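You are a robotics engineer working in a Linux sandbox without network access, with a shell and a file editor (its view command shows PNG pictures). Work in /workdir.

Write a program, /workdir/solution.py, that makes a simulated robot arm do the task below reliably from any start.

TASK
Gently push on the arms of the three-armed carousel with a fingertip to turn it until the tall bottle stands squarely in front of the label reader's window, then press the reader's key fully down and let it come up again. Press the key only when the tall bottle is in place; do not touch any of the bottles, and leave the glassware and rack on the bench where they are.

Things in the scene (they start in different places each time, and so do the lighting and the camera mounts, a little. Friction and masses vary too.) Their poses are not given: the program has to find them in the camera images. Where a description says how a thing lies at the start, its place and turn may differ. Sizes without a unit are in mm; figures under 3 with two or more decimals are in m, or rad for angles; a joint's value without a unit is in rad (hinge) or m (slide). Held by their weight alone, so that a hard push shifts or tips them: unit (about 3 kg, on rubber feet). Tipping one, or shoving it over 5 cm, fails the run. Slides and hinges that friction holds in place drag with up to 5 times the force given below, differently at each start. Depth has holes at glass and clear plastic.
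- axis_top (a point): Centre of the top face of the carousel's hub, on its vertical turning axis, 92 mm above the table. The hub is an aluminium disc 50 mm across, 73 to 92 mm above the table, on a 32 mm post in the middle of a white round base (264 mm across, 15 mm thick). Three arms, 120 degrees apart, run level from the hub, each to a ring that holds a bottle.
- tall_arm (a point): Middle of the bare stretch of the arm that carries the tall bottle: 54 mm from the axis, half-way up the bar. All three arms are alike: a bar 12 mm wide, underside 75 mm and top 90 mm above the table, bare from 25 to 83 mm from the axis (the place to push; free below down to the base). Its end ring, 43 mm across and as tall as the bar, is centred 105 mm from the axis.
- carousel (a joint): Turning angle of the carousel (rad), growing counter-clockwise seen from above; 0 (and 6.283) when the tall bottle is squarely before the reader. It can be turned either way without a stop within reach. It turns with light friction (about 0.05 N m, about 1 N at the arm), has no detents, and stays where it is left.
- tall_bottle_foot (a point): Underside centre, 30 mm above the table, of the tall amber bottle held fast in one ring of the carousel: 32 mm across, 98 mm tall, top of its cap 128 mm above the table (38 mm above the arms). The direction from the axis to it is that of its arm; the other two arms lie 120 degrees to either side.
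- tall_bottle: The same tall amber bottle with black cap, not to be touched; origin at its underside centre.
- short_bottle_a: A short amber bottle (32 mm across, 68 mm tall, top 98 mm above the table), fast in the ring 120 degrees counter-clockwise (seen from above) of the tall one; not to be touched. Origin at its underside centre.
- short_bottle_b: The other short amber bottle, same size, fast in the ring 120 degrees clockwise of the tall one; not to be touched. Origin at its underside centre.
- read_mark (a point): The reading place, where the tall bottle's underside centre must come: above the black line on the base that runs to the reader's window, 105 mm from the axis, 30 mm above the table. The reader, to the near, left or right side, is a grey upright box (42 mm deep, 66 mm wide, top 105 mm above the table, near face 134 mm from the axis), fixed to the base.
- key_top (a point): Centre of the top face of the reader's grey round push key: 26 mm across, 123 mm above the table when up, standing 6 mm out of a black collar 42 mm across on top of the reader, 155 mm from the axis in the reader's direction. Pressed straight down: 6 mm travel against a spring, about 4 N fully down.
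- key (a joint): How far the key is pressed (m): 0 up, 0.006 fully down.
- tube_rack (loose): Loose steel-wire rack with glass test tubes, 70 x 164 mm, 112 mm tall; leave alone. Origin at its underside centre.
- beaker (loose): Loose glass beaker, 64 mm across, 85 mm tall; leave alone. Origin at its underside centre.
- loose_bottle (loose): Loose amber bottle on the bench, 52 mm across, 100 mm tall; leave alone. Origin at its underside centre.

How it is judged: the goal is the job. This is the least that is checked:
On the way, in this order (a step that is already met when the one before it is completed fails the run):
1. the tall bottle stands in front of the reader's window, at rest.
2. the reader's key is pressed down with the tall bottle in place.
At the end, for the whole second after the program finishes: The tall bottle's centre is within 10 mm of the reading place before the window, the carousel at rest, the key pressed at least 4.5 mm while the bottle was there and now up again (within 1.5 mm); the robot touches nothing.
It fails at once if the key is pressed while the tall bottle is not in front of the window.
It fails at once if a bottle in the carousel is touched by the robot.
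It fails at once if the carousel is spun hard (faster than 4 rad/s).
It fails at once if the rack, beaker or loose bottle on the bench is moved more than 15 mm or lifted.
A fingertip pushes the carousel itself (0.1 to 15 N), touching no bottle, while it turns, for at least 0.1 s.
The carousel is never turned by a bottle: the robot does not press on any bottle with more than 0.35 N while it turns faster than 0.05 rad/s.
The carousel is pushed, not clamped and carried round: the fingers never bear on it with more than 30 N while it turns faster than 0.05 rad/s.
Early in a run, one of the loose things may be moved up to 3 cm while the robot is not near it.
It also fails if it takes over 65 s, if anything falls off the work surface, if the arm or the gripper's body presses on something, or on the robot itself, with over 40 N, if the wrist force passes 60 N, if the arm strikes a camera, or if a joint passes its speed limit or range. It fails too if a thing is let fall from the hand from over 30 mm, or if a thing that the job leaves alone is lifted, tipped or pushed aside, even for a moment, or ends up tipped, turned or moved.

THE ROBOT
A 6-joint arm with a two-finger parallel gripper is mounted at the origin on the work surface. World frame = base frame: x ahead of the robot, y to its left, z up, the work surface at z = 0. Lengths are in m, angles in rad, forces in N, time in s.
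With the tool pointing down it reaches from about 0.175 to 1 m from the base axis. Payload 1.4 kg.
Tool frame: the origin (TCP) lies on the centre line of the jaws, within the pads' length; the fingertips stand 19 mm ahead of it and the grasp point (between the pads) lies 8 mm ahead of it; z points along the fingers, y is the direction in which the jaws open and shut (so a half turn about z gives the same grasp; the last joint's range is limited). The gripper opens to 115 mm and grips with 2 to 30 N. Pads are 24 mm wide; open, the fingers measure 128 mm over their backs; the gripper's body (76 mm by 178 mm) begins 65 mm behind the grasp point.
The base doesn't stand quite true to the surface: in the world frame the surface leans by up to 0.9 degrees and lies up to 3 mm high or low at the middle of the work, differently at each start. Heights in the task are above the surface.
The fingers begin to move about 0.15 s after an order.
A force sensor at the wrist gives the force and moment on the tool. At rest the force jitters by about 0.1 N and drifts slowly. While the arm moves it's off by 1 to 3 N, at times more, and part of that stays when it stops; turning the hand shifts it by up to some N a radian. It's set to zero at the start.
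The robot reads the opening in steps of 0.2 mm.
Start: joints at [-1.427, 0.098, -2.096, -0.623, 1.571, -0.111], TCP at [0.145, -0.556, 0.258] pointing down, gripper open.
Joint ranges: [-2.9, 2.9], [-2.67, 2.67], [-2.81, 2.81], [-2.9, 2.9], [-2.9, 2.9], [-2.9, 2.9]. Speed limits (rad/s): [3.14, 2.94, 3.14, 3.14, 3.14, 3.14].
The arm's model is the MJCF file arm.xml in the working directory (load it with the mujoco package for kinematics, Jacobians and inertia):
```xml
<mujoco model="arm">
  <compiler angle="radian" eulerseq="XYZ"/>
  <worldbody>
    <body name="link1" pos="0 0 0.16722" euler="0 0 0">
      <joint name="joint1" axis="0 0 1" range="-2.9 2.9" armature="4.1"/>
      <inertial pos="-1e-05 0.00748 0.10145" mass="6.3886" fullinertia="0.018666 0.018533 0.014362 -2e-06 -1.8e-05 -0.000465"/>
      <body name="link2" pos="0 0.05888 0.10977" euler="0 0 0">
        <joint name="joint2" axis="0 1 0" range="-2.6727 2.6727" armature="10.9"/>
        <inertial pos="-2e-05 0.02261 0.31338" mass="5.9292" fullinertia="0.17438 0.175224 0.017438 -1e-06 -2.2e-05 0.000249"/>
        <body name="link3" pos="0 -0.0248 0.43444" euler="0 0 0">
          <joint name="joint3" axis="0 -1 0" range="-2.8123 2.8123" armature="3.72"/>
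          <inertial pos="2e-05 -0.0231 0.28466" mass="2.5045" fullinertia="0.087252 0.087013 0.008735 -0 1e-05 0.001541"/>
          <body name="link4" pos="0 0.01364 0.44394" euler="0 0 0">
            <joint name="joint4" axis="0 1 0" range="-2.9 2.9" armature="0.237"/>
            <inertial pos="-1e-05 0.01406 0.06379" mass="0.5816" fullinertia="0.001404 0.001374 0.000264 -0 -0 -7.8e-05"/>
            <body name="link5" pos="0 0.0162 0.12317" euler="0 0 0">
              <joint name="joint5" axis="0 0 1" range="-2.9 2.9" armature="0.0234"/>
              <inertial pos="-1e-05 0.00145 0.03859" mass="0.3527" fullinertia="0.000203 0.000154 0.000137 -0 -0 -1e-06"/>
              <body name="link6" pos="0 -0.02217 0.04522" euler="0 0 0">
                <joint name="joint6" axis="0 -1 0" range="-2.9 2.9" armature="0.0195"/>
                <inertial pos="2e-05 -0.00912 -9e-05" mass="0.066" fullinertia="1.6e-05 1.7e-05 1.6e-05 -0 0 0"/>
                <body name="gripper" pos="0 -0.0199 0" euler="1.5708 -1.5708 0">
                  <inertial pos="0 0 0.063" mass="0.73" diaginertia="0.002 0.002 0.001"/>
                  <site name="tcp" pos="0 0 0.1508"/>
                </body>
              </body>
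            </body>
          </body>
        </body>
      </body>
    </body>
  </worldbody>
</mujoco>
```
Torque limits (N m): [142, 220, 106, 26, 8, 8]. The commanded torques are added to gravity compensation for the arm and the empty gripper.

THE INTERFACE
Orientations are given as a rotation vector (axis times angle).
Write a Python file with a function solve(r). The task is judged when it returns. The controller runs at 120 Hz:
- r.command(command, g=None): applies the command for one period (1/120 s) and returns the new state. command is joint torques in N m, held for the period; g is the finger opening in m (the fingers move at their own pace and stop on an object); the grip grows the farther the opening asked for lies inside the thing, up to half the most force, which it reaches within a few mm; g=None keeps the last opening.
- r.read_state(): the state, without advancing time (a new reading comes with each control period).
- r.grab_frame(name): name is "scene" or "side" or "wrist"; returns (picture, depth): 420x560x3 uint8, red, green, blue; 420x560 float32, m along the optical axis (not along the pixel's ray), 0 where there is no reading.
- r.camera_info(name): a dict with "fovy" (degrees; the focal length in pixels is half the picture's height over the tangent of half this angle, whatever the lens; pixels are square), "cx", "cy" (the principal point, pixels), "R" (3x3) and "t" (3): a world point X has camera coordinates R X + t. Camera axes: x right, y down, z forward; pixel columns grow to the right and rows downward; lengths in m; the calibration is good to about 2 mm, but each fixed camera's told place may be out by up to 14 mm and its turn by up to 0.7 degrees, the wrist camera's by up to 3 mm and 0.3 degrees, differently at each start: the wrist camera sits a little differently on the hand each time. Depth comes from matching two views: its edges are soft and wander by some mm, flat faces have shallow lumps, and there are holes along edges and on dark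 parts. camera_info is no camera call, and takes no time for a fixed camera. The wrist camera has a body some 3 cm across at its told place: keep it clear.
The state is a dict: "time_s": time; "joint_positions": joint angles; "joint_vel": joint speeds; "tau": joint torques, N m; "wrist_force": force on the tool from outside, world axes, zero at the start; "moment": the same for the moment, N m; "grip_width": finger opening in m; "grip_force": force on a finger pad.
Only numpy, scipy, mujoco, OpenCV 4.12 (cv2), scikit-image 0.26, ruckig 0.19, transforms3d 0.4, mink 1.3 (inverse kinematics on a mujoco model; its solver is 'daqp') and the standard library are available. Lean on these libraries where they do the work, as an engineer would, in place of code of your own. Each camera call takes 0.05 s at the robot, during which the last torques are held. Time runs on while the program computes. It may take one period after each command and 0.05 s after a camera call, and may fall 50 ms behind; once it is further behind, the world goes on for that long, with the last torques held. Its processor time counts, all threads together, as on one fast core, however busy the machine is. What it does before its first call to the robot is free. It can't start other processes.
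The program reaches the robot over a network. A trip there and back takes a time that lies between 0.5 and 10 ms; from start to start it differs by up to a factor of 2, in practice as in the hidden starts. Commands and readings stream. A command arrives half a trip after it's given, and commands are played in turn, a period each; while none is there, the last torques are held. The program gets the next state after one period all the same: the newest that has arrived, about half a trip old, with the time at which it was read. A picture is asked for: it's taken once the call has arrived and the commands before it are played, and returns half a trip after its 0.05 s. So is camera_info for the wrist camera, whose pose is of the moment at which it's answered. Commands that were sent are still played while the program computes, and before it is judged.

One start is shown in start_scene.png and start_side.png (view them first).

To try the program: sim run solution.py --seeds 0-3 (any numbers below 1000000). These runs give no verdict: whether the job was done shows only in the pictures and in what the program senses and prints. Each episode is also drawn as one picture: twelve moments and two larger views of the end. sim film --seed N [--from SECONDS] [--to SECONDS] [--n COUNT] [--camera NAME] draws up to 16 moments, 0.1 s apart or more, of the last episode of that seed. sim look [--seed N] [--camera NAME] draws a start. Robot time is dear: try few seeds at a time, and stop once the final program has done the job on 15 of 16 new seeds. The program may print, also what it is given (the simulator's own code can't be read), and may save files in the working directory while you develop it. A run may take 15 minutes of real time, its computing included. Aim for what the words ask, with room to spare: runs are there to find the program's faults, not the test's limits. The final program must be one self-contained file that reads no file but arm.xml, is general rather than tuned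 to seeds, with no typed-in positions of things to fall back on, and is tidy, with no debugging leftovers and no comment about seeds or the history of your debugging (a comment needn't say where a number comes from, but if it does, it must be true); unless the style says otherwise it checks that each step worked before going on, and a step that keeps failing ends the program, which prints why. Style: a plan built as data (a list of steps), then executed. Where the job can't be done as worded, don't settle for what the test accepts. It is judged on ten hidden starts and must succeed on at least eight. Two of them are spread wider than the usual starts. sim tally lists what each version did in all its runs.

View /workdir/start_scene.png

View /workdir/start_side.png

```bash
cd /workdir; ls -la; cat arm.xml | head -5; sim --help; sim run --help; sim look --help; sim film --help; nproc
```

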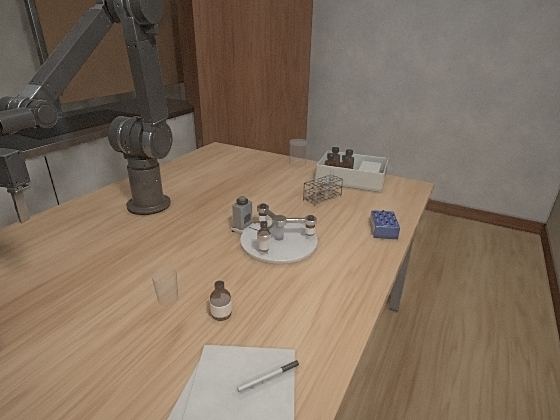

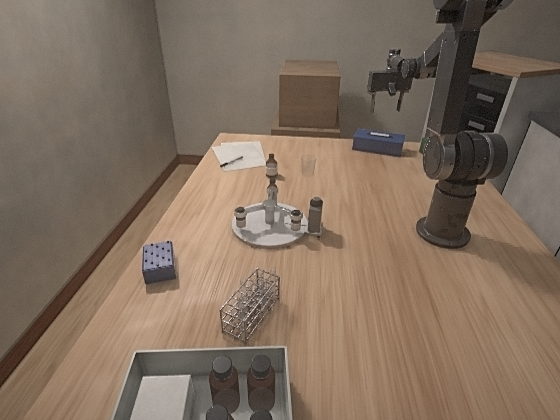

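```text
total 644
drwxr-xr-x  3 agent agent   4096 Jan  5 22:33 .
drwxr-xr-x 23 root  root    4096 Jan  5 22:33 ..
-rw-r--r--  1 agent agent   2087 Jan  1  1970 arm.xml
drwxr-xr-x  2 agent agent   4096 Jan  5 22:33 pics
-rw-r--r--  1 agent agent 327548 Jan  1  1970 start_scene.png
-rw-r--r--  1 agent agent 314979 Jan  1  1970 start_side.png
<mujoco model="arm">
  <compiler angle="radian" eulerseq="XYZ"/>
  <worldbody>
    <body name="link1" pos="0 0 0.16722" euler="0 0 0">
      <joint name="joint1" axis="0 0 1" range="-2.9 2.9" armature="4.1"/>
usage: sim [-h] {run,look,film,tally} ...

positional arguments:
  {run,look,film,tally}

options:
  -h, --help            show this help message and exit
usage: sim run [-h] [--seeds SEEDS] [--film] program

positional arguments:
  program

options:
  -h, --help     show this help message and exit
  --seeds SEEDS
  --film
usage: sim look [-h] [--seed SEED] [--camera CAMERA]

options:
  -h, --help       show this help message and exit
  --seed SEED
  --camera CAMERA
usage: sim film [-h] [--seed SEED] [--from START] [--to STOP] [--n N]
                [--camera CAMERA]

options:
  -h, --help       show this help message and exit
  --seed SEED
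  --from START
  --to STOP
  --n N
  --camera CAMERA
4
```

```bash
cd /workdir; for s in 1 2 3; do sim look --seed $s; done; sim look --seed 0 --camera wrist; ls pics; python -c "import matplotlib; print(matplotlib.__version__)"
```

```text
picture: /workdir/pics/look_1.png
picture: /workdir/pics/look_2.png
picture: /workdir/pics/look_3.png
picture: /workdir/pics/look_4.png
look_1.png
look_2.png
look_3.png
look_4.png
Traceback (most recent call last):
  File "<string>", line 1, in <module>
    import matplotlib; print(matplotlib.__version__)
    ^^^^^^^^^^^^^^^^^
ModuleNotFoundError: No module named 'matplotlib'
```

View /workdir/pics/look_1.png

View /workdir/pics/look_2.png

View /workdir/pics/look_3.png

View /workdir/pics/look_4.png

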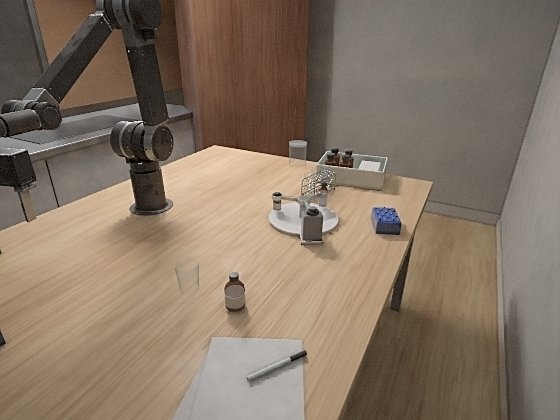

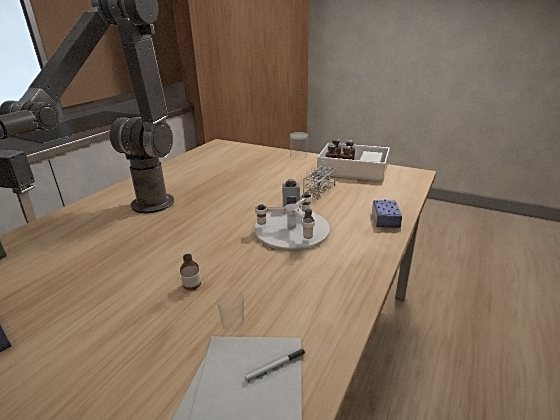

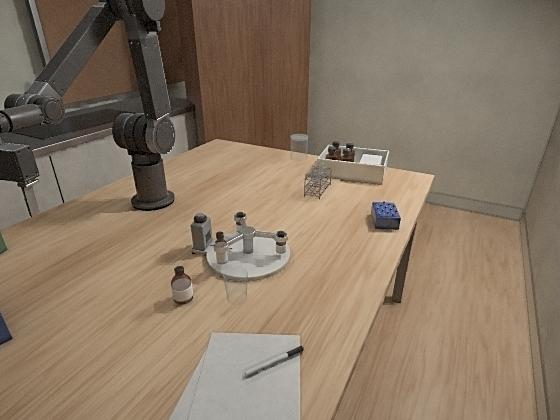

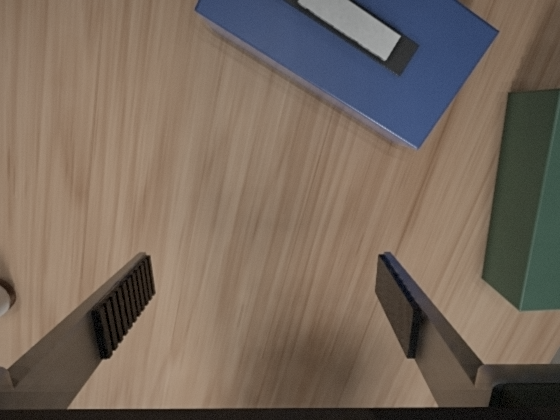

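```bash
cd /workdir; mkdir -p dev; cat > dev/probe.py <<'E'
import numpy as np, mujoco, pickle
from scipy.spatial.transform import Rotation as Rot
DT=1/120
m=mujoco.MjModel.from_xml_path('arm.xml'); d=mujoco.MjData(m)
def fk(q):
    d.qpos[:]=q; mujoco.mj_kinematics(m,d); mujoco.mj_comPos(m,d)
    J=np.zeros((6,6)); mujoco.mj_jacSite(m,d,J[:3],J[3:],0)
    return d.site_xpos[0].copy(), d.site_xmat[0].reshape(3,3).copy(), J
def ik(p,R,q):
    q=q.copy()
    for i in range(100):
        a,B,J=fk(q); e=np.r_[p-a,Rot.from_matrix(R@B.T).as_rotvec()]
        if np.abs(e).max()<1e-6: break
        s=np.linalg.solve(J,e); q+=s*min(1,0.2/np.abs(s).max())
    return q
def down(yaw):
    c,s=np.cos(yaw),np.sin(yaw); return np.array([[c,s,0],[s,-c,0],[0,0,-1.]])
def solve(r):
    s=r.read_state(); q0=np.array(s['joint_positions']); print(s); print(fk(q0)[:2])
    out={'frames':[],'log':[]}
    st={'s':s,'q':q0,'I':np.zeros(6)}
    def grab(n):
        im,de=r.grab_frame(n); ci=r.camera_info(n); out['frames'].append((n,im,de,ci,r.read_state()))
    def go(q1,T,g=None):
        qa=st['q']; n=int(T/DT)
        for k in range(1,n+1):
            u=k/n; D=q1-qa
            q=qa+D*(10*u**3-15*u**4+6*u**5); v=D*(30*u**2-60*u**3+30*u**4)/T; a=D*(60*u-180*u**2+120*u**3)/T**2
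            s=st['s']; qm=np.array(s['joint_positions']); vm=np.array(s['joint_vel'])
            d.qpos[:]=q; d.qvel[:]=v; m.opt.gravity[:]=0; mujoco.mj_forward(m,d)
            M=np.zeros((6,6)); 
            for i in range(6): mujoco.mj_mulM(m,d,M[i],np.eye(6)[i])
            e=q-v*0.015-qm; st['I']+=e*DT
            tau=M@(a+300*e+28*(v-a*0.015-vm)+1200*st['I'])+d.qfrc_bias
            st['s']=r.command(tau,g)
            out['log'].append(np.r_[s['time_s'],q,v,a,qm,vm,tau,s['tau'],s['wrist_force'],s['grip_width'],M@a+d.qfrc_bias])
        st['q']=q1
    for n in ['scene','side','wrist']: grab(n); print(n,out['frames'][-1][3])
    p,R,_=fk(q0); ci=out['frames'][-1][3]; Rc=np.array(ci['R']); c=-Rc.T@np.array(ci['t'])
    print('cam in tool',R.T@(c-p), R.T@Rc.T)
    yaw0=np.arctan2(R[1,0],R[0,0]); print(yaw0)
    y=yaw0+1.316
    q=ik(np.array([.5,0,.30]),down(y),q0+[1.3,0,0,0,0,0]); print(q)
    go(q,2.5); go(q,.7); grab('wrist')
    q=ik(np.array([.5,0,.2]),down(y),q)
    go(q,1.2); go(q,.7); grab('wrist'); go(q,1.5,0.0); grab('wrist');grab('side');grab('scene')
    q=ik(np.array([.45,0.08,.2]),down(y+1.5),q)
    go(q,3); go(q,.7); grab('wrist');grab('side');grab('scene')
    pickle.dump(out,open('dev/probe.pkl','wb'))
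E
sim run dev/probe.py --seeds 0
```

```text
seed 0: ran (12.2 s)
  peaks (forces smoothed over 0.04 s; joint_speed as a share of its limit): {'wrist_N': 0.55, 'joint_speed': 0.31}
  printed:
    {'time_s': 0.0, 'joint_positions': array([-1.42740009,  0.0985794 , -2.09715891, -0.62241895,  1.57080117,
           -0.11140559]), 'joint_vel': array([ 7.01061902e-04, -4.05481999e-04, -1.41627368e-03, -5.83597906e-04,
           -1.16808372e-03, -4.71430715e-05]), 'tau': array([-4.09155588e-02, -1.73579505e+01,  1.41855134e+01, -2.32019238e+00,
           -7.70601932e-03,  1.20096553e-02]), 'wrist_force': array([0., 0., 0.]), 'moment': array([-3.67536797e-05, -5.17136016e-04,  3.12820954e-04]), 'grip_force': 0.0, 'grip_width': 0.115008}
    (array([ 0.14482067, -0.55570221,  0.25629935]), array([[ 2.52049634e-01, -9.67714244e-01, -3.52210027e-04],
           [-9.67711061e-01, -2.52049715e-01,  2.49875142e-03],
           [-2.50685178e-03, -2.88971844e-04, -9.99996816e-01]]))
    scene {'fovy': 59.815042852781055, 'cx': 276.5857652303636, 'cy': 206.62711891102802, 'R': array([[ 0.8811688 ,  0.47278746,  0.00368173],
           [ 0.21369621, -0.39131094, -0.89510317],
           [-0.42175285,  0.78952376, -0.44584388]]), 't': array([-0.50941877,  0.00501882,  1.49883562])}
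    side {'fovy': 61.803099920078914, 'cx': 276.4532376994828, 'cy': 207.26025761337416, 'R': array([[-0.99479214, -0.09948039,  0.02218662],
           [-0.07183321,  0.52985896, -0.84503815],
           [ 0.07230894, -0.84223105, -0.53424552]]), 't': array([0.55688522, 0.09111206, 1.19556611])}
    wrist {'fovy': 66.45649308602174, 'cx': 287.2785841513291, 'cy': 206.3049139509925, 'R': array([[-0.96740098, -0.25324669, -0.00120602],
           [-0.24185759,  0.92246152,  0.30094793],
           [-0.07510156,  0.291429  , -0.95363981]]), 't': array([-0.01157169,  0.50792097,  0.56665138])}
    cam in tool [ 0.08032893  0.01127125 -0.1314153 ] [[ 1.23958065e-03 -9.54390763e-01 -2.98557757e-01]
     [ 9.99998814e-01  1.45590980e-03 -5.02173139e-04]
     [ 9.13942571e-04 -2.98556781e-01  9.54391436e-01]]
    -1.3159978195969169
    [-0.1281905  -0.14165176 -2.21597476 -0.50352715  1.57079268 -0.12819635]
seed 0 drawn, picture: /workdir/pics/film_1_0.png
1 run
```

```bash
cd /workdir; cat > dev/v.py <<'E'
import pickle,numpy as np,cv2
np.set_printoptions(precision=4,suppress=True,linewidth=200)
o=pickle.load(open('dev/probe.pkl','rb'))
F=o['frames']
def hm(f):
    n,im,de,ci,s=f; fo=210/np.tan(np.radians(ci['fovy'])/2)
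    v,u=np.mgrid[:420,:560]; P=np.stack([(u-ci['cx'])/fo*de,(v-ci['cy'])/fo*de,de],-1); W=(P-ci['t'])@ci['R']
    c=cv2.applyColorMap(np.clip((W[...,2]+.01)/.15*255,0,255).astype('u1'),cv2.COLORMAP_TURBO); c[de==0]=0
    return np.hstack([im[...,::-1],c])
cv2.imwrite('dev/a.png',np.vstack([hm(F[i]) for i in (3,5,8)]))
cv2.imwrite('dev/b.png',np.vstack([hm(F[i]) for i in (0,1,6)]))
L=np.array(o['log'])
for l in L[::20]: print(round(l[0],2),(l[1:7]-l[7:13]*.015-l[19:25])*1000,l[7:13].round(2),(l[31:37]-l[47:53]).round(2),l[43:47].round(3))
print(np.diff(L[:60,0]))
print(L[-30:,19:31].std(0))
E
python dev/v.py
```

View /workdir/dev/a.png

View /workdir/dev/b.png

View /workdir/pics/film_1_0.png

```text
0.0 [-0.0021  0.0004  0.0002 -0.0002  0.      0.    ] [ 0. -0. -0.  0. -0. -0.] [-0.16  0.16  0.18 -0.   -0.    0.  ] [0.    0.    0.    0.115]
0.33 [ 0.8566 -0.4629 -0.2706  0.271   0.0153 -0.0419] [ 0.07 -0.01 -0.01  0.01 -0.   -0.  ] [ 2.2  -3.81 -0.99  0.07  0.02 -0.  ] [-0.669  0.038  0.22   0.115]
0.5 [ 0.7996 -0.6789 -0.6721  2.1213  0.0245 -0.3127] [ 0.22 -0.04 -0.02  0.02 -0.   -0.  ] [ 2.35 -4.02 -1.44  0.37  0.02 -0.01] [-0.738 -0.096  0.451  0.115]
0.67 [ 0.5336 -0.3067 -0.279   2.3185  0.0257 -0.9435] [ 0.41 -0.08 -0.04  0.04 -0.   -0.01] [ 2.65 -3.73 -1.28  0.34  0.02 -0.01] [-0.827  0.439  0.696  0.115]
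0.83 [ 0.4421 -0.1162 -0.049   0.9036  0.0182 -2.0006] [ 0.61 -0.11 -0.06  0.06 -0.   -0.01] [ 3.08 -3.94 -1.16  0.32  0.03 -0.03] [-2.909 -1.406  0.004  0.115]
1.0 [ 0.4278 -0.031   0.0014  0.2094  0.0162 -3.465 ] [ 0.78 -0.14 -0.07  0.07 -0.   -0.01] [ 3.56 -4.26 -1.    0.31  0.03 -0.05] [-0.277 -0.049 -1.356  0.115]
1.17 [ 0.3712 -0.0193  0.0104  0.0511  0.0051 -5.2592] [ 0.9  -0.17 -0.08  0.08 -0.   -0.01] [ 3.86 -4.5  -1.14  0.33  0.03 -0.08] [ 0.363 -0.982 -1.357  0.115]
1.33 [ 0.3477 -0.0375 -0.0169  0.0086 -0.0085 -7.2709] [ 0.97 -0.18 -0.09  0.09 -0.   -0.01] [ 4.02 -4.39 -1.39  0.33  0.03 -0.12] [-3.167  0.133 -0.835  0.115]
1.5 [ 0.1881 -0.0284 -0.0166 -0.0058 -0.0165 -8.4177] [ 0.96 -0.18 -0.09  0.09 -0.   -0.01] [ 3.99 -4.03 -1.41  0.36  0.03 -0.14] [ 0.151  1.561 -0.05   0.115]
1.67 [ 0.0288 -0.0003  0.0038 -0.0418 -0.0226 -3.7645] [ 0.89 -0.17 -0.08  0.08 -0.   -0.01] [ 3.74 -4.22 -1.17  0.33  0.03 -0.13] [ 0.395 -1.787  0.428  0.115]
1.83 [-0.106   0.0066 -0.0006 -0.024  -0.0308 -0.6765] [ 0.76 -0.14 -0.07  0.07 -0.   -0.01] [ 3.73 -4.2  -1.2   0.33  0.03 -0.13] [-1.182  0.3    0.183  0.115]
2.0 [-0.2385  0.0239  0.0063  0.0217 -0.0357  0.3121] [ 0.59 -0.11 -0.05  0.05 -0.   -0.01] [ 3.33 -3.53 -1.26  0.33  0.03 -0.13] [-1.2   -0.457  0.418  0.115]
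2.17 [-0.35    0.0606  0.013  -0.0323 -0.0356  0.3436] [ 0.39 -0.07 -0.04  0.04 -0.   -0.01] [ 2.76 -3.6  -1.3   0.35  0.02 -0.13] [-2.424 -0.326 -0.686  0.115]
2.33 [-0.4483  0.0367  0.0128 -0.0608 -0.0312  0.1847] [ 0.2  -0.04 -0.02  0.02 -0.   -0.  ] [ 2.15 -4.15 -1.21  0.33  0.02 -0.13] [-1.433  0.824  0.148  0.115]
2.5 [-0.445   0.0532  0.0027 -0.0648 -0.0205  0.1022] [ 0.05 -0.01 -0.01  0.01 -0.   -0.  ] [ 2.03 -2.78 -1.01  0.32  0.02 -0.13] [-2.063 -0.779 -0.415  0.115]
2.67 [-0.3951  0.0138  0.0058 -0.0449 -0.0104  0.0554] [0. 0. 0. 0. 0. 0.] [ 1.62 -2.9  -1.21  0.33  0.01 -0.13] [-1.68  -0.95  -0.06   0.115]
2.83 [-0.3992  0.0136  0.0207 -0.0528 -0.0126  0.0552] [0. 0. 0. 0. 0. 0.] [ 1.09 -3.31 -1.24  0.33  0.01 -0.13] [-1.632 -0.942 -0.08   0.115]
3.0 [-0.3998  0.0078  0.0227 -0.0494 -0.0102  0.0578] [0. 0. 0. 0. 0. 0.] [ 0.86 -3.07 -1.07  0.31  0.01 -0.13] [-1.639 -1.062 -0.112  0.115]
3.17 [-0.3966  0.0091  0.0253 -0.0511 -0.0105  0.0567] [0. 0. 0. 0. 0. 0.] [ 0.54 -3.42 -1.13  0.31  0.   -0.13] [-1.735 -0.912 -0.22   0.115]
3.33 [-0.3984  0.0094  0.0201 -0.0508 -0.0106  0.057 ] [0. 0. 0. 0. 0. 0.] [-0.03 -2.91 -1.03  0.31 -0.   -0.13] [-1.663 -0.916 -0.112  0.115]
3.55 [-0.4025  1.0085  0.0093 -2.7855 -0.0123  0.0538] [ 0.    0.05 -0.03 -0.08 -0.    0.  ] [-0.58  4.67 -1.33 -0.31 -0.   -0.13] [-1.604 -1.245 -0.242  0.115]
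3.72 [-0.4015  1.2972 -0.1679 -6.4137 -0.0114  0.0561] [ 0.    0.17 -0.1  -0.27 -0.    0.  ] [-0.87  3.76 -1.39 -0.42 -0.01 -0.13] [-2.225 -1.2    0.342  0.115]
3.88 [-0.399   0.6588 -0.1949 -3.2363 -0.0135  0.0556] [ 0.    0.26 -0.16 -0.42 -0.    0.  ] [-1.35  4.52 -1.34 -0.39 -0.01 -0.13] [-0.942 -0.949  0.049  0.115]
4.05 [-0.3991  0.2602 -0.1309 -1.2124 -0.0111  0.0559] [ 0.    0.28 -0.17 -0.46 -0.    0.  ] [-1.6   4.35 -1.3  -0.41 -0.01 -0.13] [-1.437 -0.964  0.413  0.115]
4.22 [-0.3952  0.0696 -0.0324 -0.2854 -0.0106  0.058 ] [ 0.    0.22 -0.14 -0.36 -0.    0.  ] [-1.97  4.21 -1.44 -0.39 -0.02 -0.12] [-1.558 -1.888  0.547  0.115]
4.38 [-0.2883 -0.0814  0.0574  0.3198 -0.0141  0.0558] [ 0.    0.11 -0.07 -0.17 -0.    0.  ] [-1.96  3.73 -1.19 -0.35 -0.02 -0.12] [-2.887 -0.211 -0.406  0.115]
4.55 [-0.0671 -0.2105  0.1429  0.6659 -0.0123  0.0565] [ 0.    0.01 -0.01 -0.02 -0.    0.  ] [-1.87  2.73 -1.17 -0.32 -0.02 -0.12] [-1.573 -0.565 -0.184  0.115]
4.72 [-0.0405 -0.2434  0.1845  0.7527 -0.0138  0.0608] [0. 0. 0. 0. 0. 0.] [-1.89  2.71 -1.03 -0.28 -0.02 -0.12] [-1.822 -0.824  0.156  0.115]
4.88 [ 0.0265 -0.241   0.1898  0.7541 -0.0134  0.0595] [0. 0. 0. 0. 0. 0.] [-1.88  2.14 -0.79 -0.26 -0.02 -0.12] [-1.873 -0.821  0.099  0.115]
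5.05 [ 0.031  -0.2418  0.1942  0.7484 -0.008   0.0578] [0. 0. 0. 0. 0. 0.] [-1.99  1.23 -0.67 -0.23 -0.02 -0.12] [-1.917 -0.855  0.128  0.115]
5.22 [ 0.0282 -0.2411  0.1922  0.7549 -0.0101  0.0543] [0. 0. 0. 0. 0. 0.] [-1.84  0.44 -0.41 -0.2  -0.02 -0.12] [-1.849 -0.879  0.148  0.115]
5.44 [ 0.0296 -0.2389  0.1868  0.754  -0.0091  0.0612] [0. 0. 0. 0. 0. 0.] [-1.85  0.41 -0.31 -0.16 -0.02 -0.12] [-1.949 -0.801  0.177  0.115]
5.61 [ 0.0325 -0.2446  0.1853  0.7521 -0.0132  0.0542] [0. 0. 0. 0. 0. 0.] [-1.76 -0.6  -0.11 -0.13 -0.02 -0.12] [-1.811 -0.807  0.161  0.108]
5.78 [ 0.0286 -0.242   0.1929  0.7523 -0.0129  0.0556] [0. 0. 0. 0. 0. 0.] [-1.62 -0.94  0.15 -0.1  -0.02 -0.12] [-1.811 -0.857  0.215  0.082]
5.94 [ 0.0311 -0.2397  0.1886  0.7517 -0.0085  0.0581] [0. 0. 0. 0. 0. 0.] [-1.77 -1.53  0.15 -0.06 -0.02 -0.12] [-1.842 -0.827  0.047  0.056]
6.11 [ 0.0305 -0.2439  0.1903  0.7546 -0.0129  0.0618] [0. 0. 0. 0. 0. 0.] [-1.52 -2.37  0.45 -0.04 -0.01 -0.12] [-1.872 -0.884  0.171  0.029]
6.28 [ 0.0352 -0.2453  0.186   0.7563 -0.0087  0.055 ] [0. 0. 0. 0. 0. 0.] [-1.56 -2.78  0.74 -0.   -0.02 -0.12] [-1.846 -0.837  0.151  0.004]
6.44 [ 0.0289 -0.2431  0.1888  0.7544 -0.0115  0.0597] [0. 0. 0. 0. 0. 0.] [-1.53 -3.53  0.62  0.04 -0.02 -0.12] [-1.888 -0.796  0.077  0.   ]
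6.61 [ 0.03   -0.1737  0.1906  0.7521 -0.0103  0.0583] [0. 0. 0. 0. 0. 0.] [-1.41 -3.49  1.02  0.06 -0.01 -0.12] [-1.881 -0.797  0.004  0.   ]
6.78 [ 0.0297 -0.0589  0.1903  0.7534 -0.0118  0.0566] [0. 0. 0. 0. 0. 0.] [-1.63 -3.5   1.13  0.1  -0.02 -0.12] [-1.904 -0.866  0.089  0.   ]
7.11 [ 0.0412  0.2901  0.1929  0.7505 -0.0113 -0.0226] [ 0.   -0.   -0.    0.    0.   -0.01] [-1.6  -1.83  0.99  0.16 -0.02 -0.12] [-2.097 -0.659 -0.016  0.   ]
7.28 [ 0.6481 -0.0491 -0.1837  0.7547 -0.0118 -1.7113] [ 0.01 -0.01 -0.01  0.    0.   -0.07] [ 0.71 -3.95  0.29  0.22  0.   -0.14] [-1.885 -0.835 -0.206  0.   ]
7.44 [ 1.7485 -0.2001 -1.2248  0.7803 -0.0072 -2.2735] [ 0.02 -0.01 -0.01  0.    0.   -0.18] [ 2.42 -3.54 -1.61  0.31  0.02 -0.15] [-2.05  -0.408 -0.245  0.   ]
7.61 [ 0.908  -0.0863 -0.7174  0.7642 -0.0082 -3.546 ] [ 0.04 -0.02 -0.02  0.    0.   -0.32] [ 2.05 -3.47 -1.2   0.34  0.01 -0.18] [-1.866 -0.997 -0.565  0.   ]
7.78 [ 0.2739 -0.0399 -0.2039  0.3405 -0.0104 -4.6473] [ 0.06 -0.03 -0.03  0.    0.   -0.46] [ 1.85 -3.58 -1.05  0.31  0.01 -0.2 ] [-1.972 -0.839 -0.08   0.   ]
7.94 [ 0.0794  0.0059 -0.0929  0.0736 -0.0093 -5.0377] [ 0.07 -0.04 -0.04  0.    0.   -0.6 ] [ 2.03 -3.35 -1.43  0.34  0.01 -0.23] [-2.305 -0.884  0.782  0.   ]
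8.11 [ 0.0331 -0.0223 -0.0152 -0.0095 -0.0083 -4.8293] [ 0.09 -0.05 -0.05  0.    0.   -0.71] [ 1.89 -3.49 -1.38  0.32  0.01 -0.25] [-2.132 -1.659  0.781  0.   ]
8.28 [ 0.0295 -0.0044 -0.0263  0.     -0.0107 -4.1089] [ 0.1  -0.06 -0.06  0.    0.   -0.79] [ 2.08 -3.49 -1.13  0.32  0.01 -0.26] [-1.568 -1.703 -0.056  0.   ]
8.44 [ 0.0164 -0.0196 -0.0111 -0.0029 -0.0058 -3.0055] [ 0.1  -0.06 -0.06  0.    0.   -0.83] [ 2.12 -3.99 -1.22  0.32  0.01 -0.27] [-2.711 -2.703 -0.033  0.   ]
8.61 [ 0.0305 -0.0076 -0.0145 -0.0047 -0.0133 -1.6748] [ 0.1  -0.06 -0.06  0.    0.   -0.83] [ 2.22 -3.57 -1.22  0.33  0.01 -0.27] [-1.834 -3.423 -1.378  0.   ]
8.78 [ 0.0011 -0.0047  0.0318 -0.0024 -0.0123 -0.2344] [ 0.1  -0.06 -0.06  0.    0.   -0.79] [ 2.11 -3.64 -1.38  0.34  0.01 -0.26] [ 0.285 -2.522 -0.074  0.   ]
8.94 [-0.0092  0.0377 -0.0086 -0.0065 -0.0139  1.2075] [ 0.09 -0.05 -0.05  0.    0.   -0.72] [ 1.98 -3.36 -1.29  0.34  0.01 -0.25] [-2.896 -3.265 -0.327  0.   ]
9.11 [-0.0027 -0.0206  0.0042  0.0382 -0.0124  2.5941] [ 0.07 -0.05 -0.05  0.    0.   -0.61] [ 1.98 -4.13 -1.24  0.32  0.01 -0.23] [-2.233 -3.01  -0.012  0.   ]
9.28 [-0.0061  0.0152  0.0123 -0.0448 -0.0179  3.7745] [ 0.06 -0.04 -0.04  0.    0.   -0.48] [ 2.09 -3.27 -1.09  0.33  0.01 -0.21] [-1.145 -2.903  0.412  0.   ]
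9.44 [-0.024   0.026   0.0039 -0.0076 -0.0156  4.6584] [ 0.04 -0.03 -0.02  0.    0.   -0.33] [ 1.89 -3.71 -1.12  0.33  0.01 -0.19] [-1.439 -2.52   0.894  0.   ]
9.61 [-0.0338 -0.0038  0.0335  0.0386 -0.014   5.0453] [ 0.02 -0.01 -0.01  0.    0.   -0.2 ] [ 1.92 -3.69 -1.28  0.33  0.01 -0.16] [-0.292 -3.284  0.891  0.   ]
9.78 [-0.0436  0.0037 -0.0331  0.0405 -0.0134  4.9442] [ 0.01 -0.01 -0.01  0.    0.   -0.08] [ 1.72 -3.35 -1.35  0.34  0.01 -0.14] [-1.106 -2.968 -0.054  0.   ]
9.94 [-0.0236  0.027   0.0084 -0.0258 -0.0126  4.1907] [ 0.   -0.   -0.    0.    0.   -0.01] [ 2.06 -3.29 -1.2   0.33  0.01 -0.13] [-1.093 -2.956  0.058  0.   ]
10.11 [-0.0294  0.0309  0.0134 -0.0367 -0.0117  3.78  ] [0. 0. 0. 0. 0. 0.] [ 1.86 -3.22 -1.15  0.32  0.01 -0.11] [-1.15  -3.105  0.204  0.   ]
10.28 [-0.0299  0.0297  0.0243 -0.042  -0.013   3.7818] [0. 0. 0. 0. 0. 0.] [ 1.86 -3.5  -1.19  0.32  0.01 -0.1 ] [-1.072 -3.216  0.176  0.   ]
10.44 [-0.0288  0.0325  0.0196 -0.0429 -0.0122  3.7792] [0. 0. 0. 0. 0. 0.] [ 1.89 -3.6  -1.11  0.32  0.01 -0.08] [-1.085 -3.098  0.237  0.   ]
10.61 [-0.032   0.0319  0.0234 -0.0398 -0.011   3.7793] [0. 0. 0. 0. 0. 0.] [ 1.7  -2.92 -1.29  0.32  0.01 -0.06] [-1.102 -3.178  0.116  0.   ]
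[0.175  0.0083 0.0084 0.0083 0.0083 0.0084 0.0083 0.0083 0.0084 0.0083 0.0083 0.0084 0.0083 0.0083 0.0084 0.0083 0.0083 0.0084 0.0083 0.0083 0.0084 0.0083 0.0083 0.0084 0.0083 0.0083 0.0084 0.0083
 0.0083 0.0084 0.0083 0.0083 0.0084 0.0083 0.0083 0.0084 0.0083 0.0083 0.0084 0.0083 0.0083 0.0084 0.0083 0.0083 0.0084 0.0083 0.0083 0.0084 0.0083 0.0083 0.0084 0.0083 0.0083 0.0084 0.0083 0.0083
 0.0084 0.0083 0.0083]
[0.     0.     0.     0.     0.     0.     0.0006 0.0006 0.0007 0.0005 0.0008 0.0007]
```

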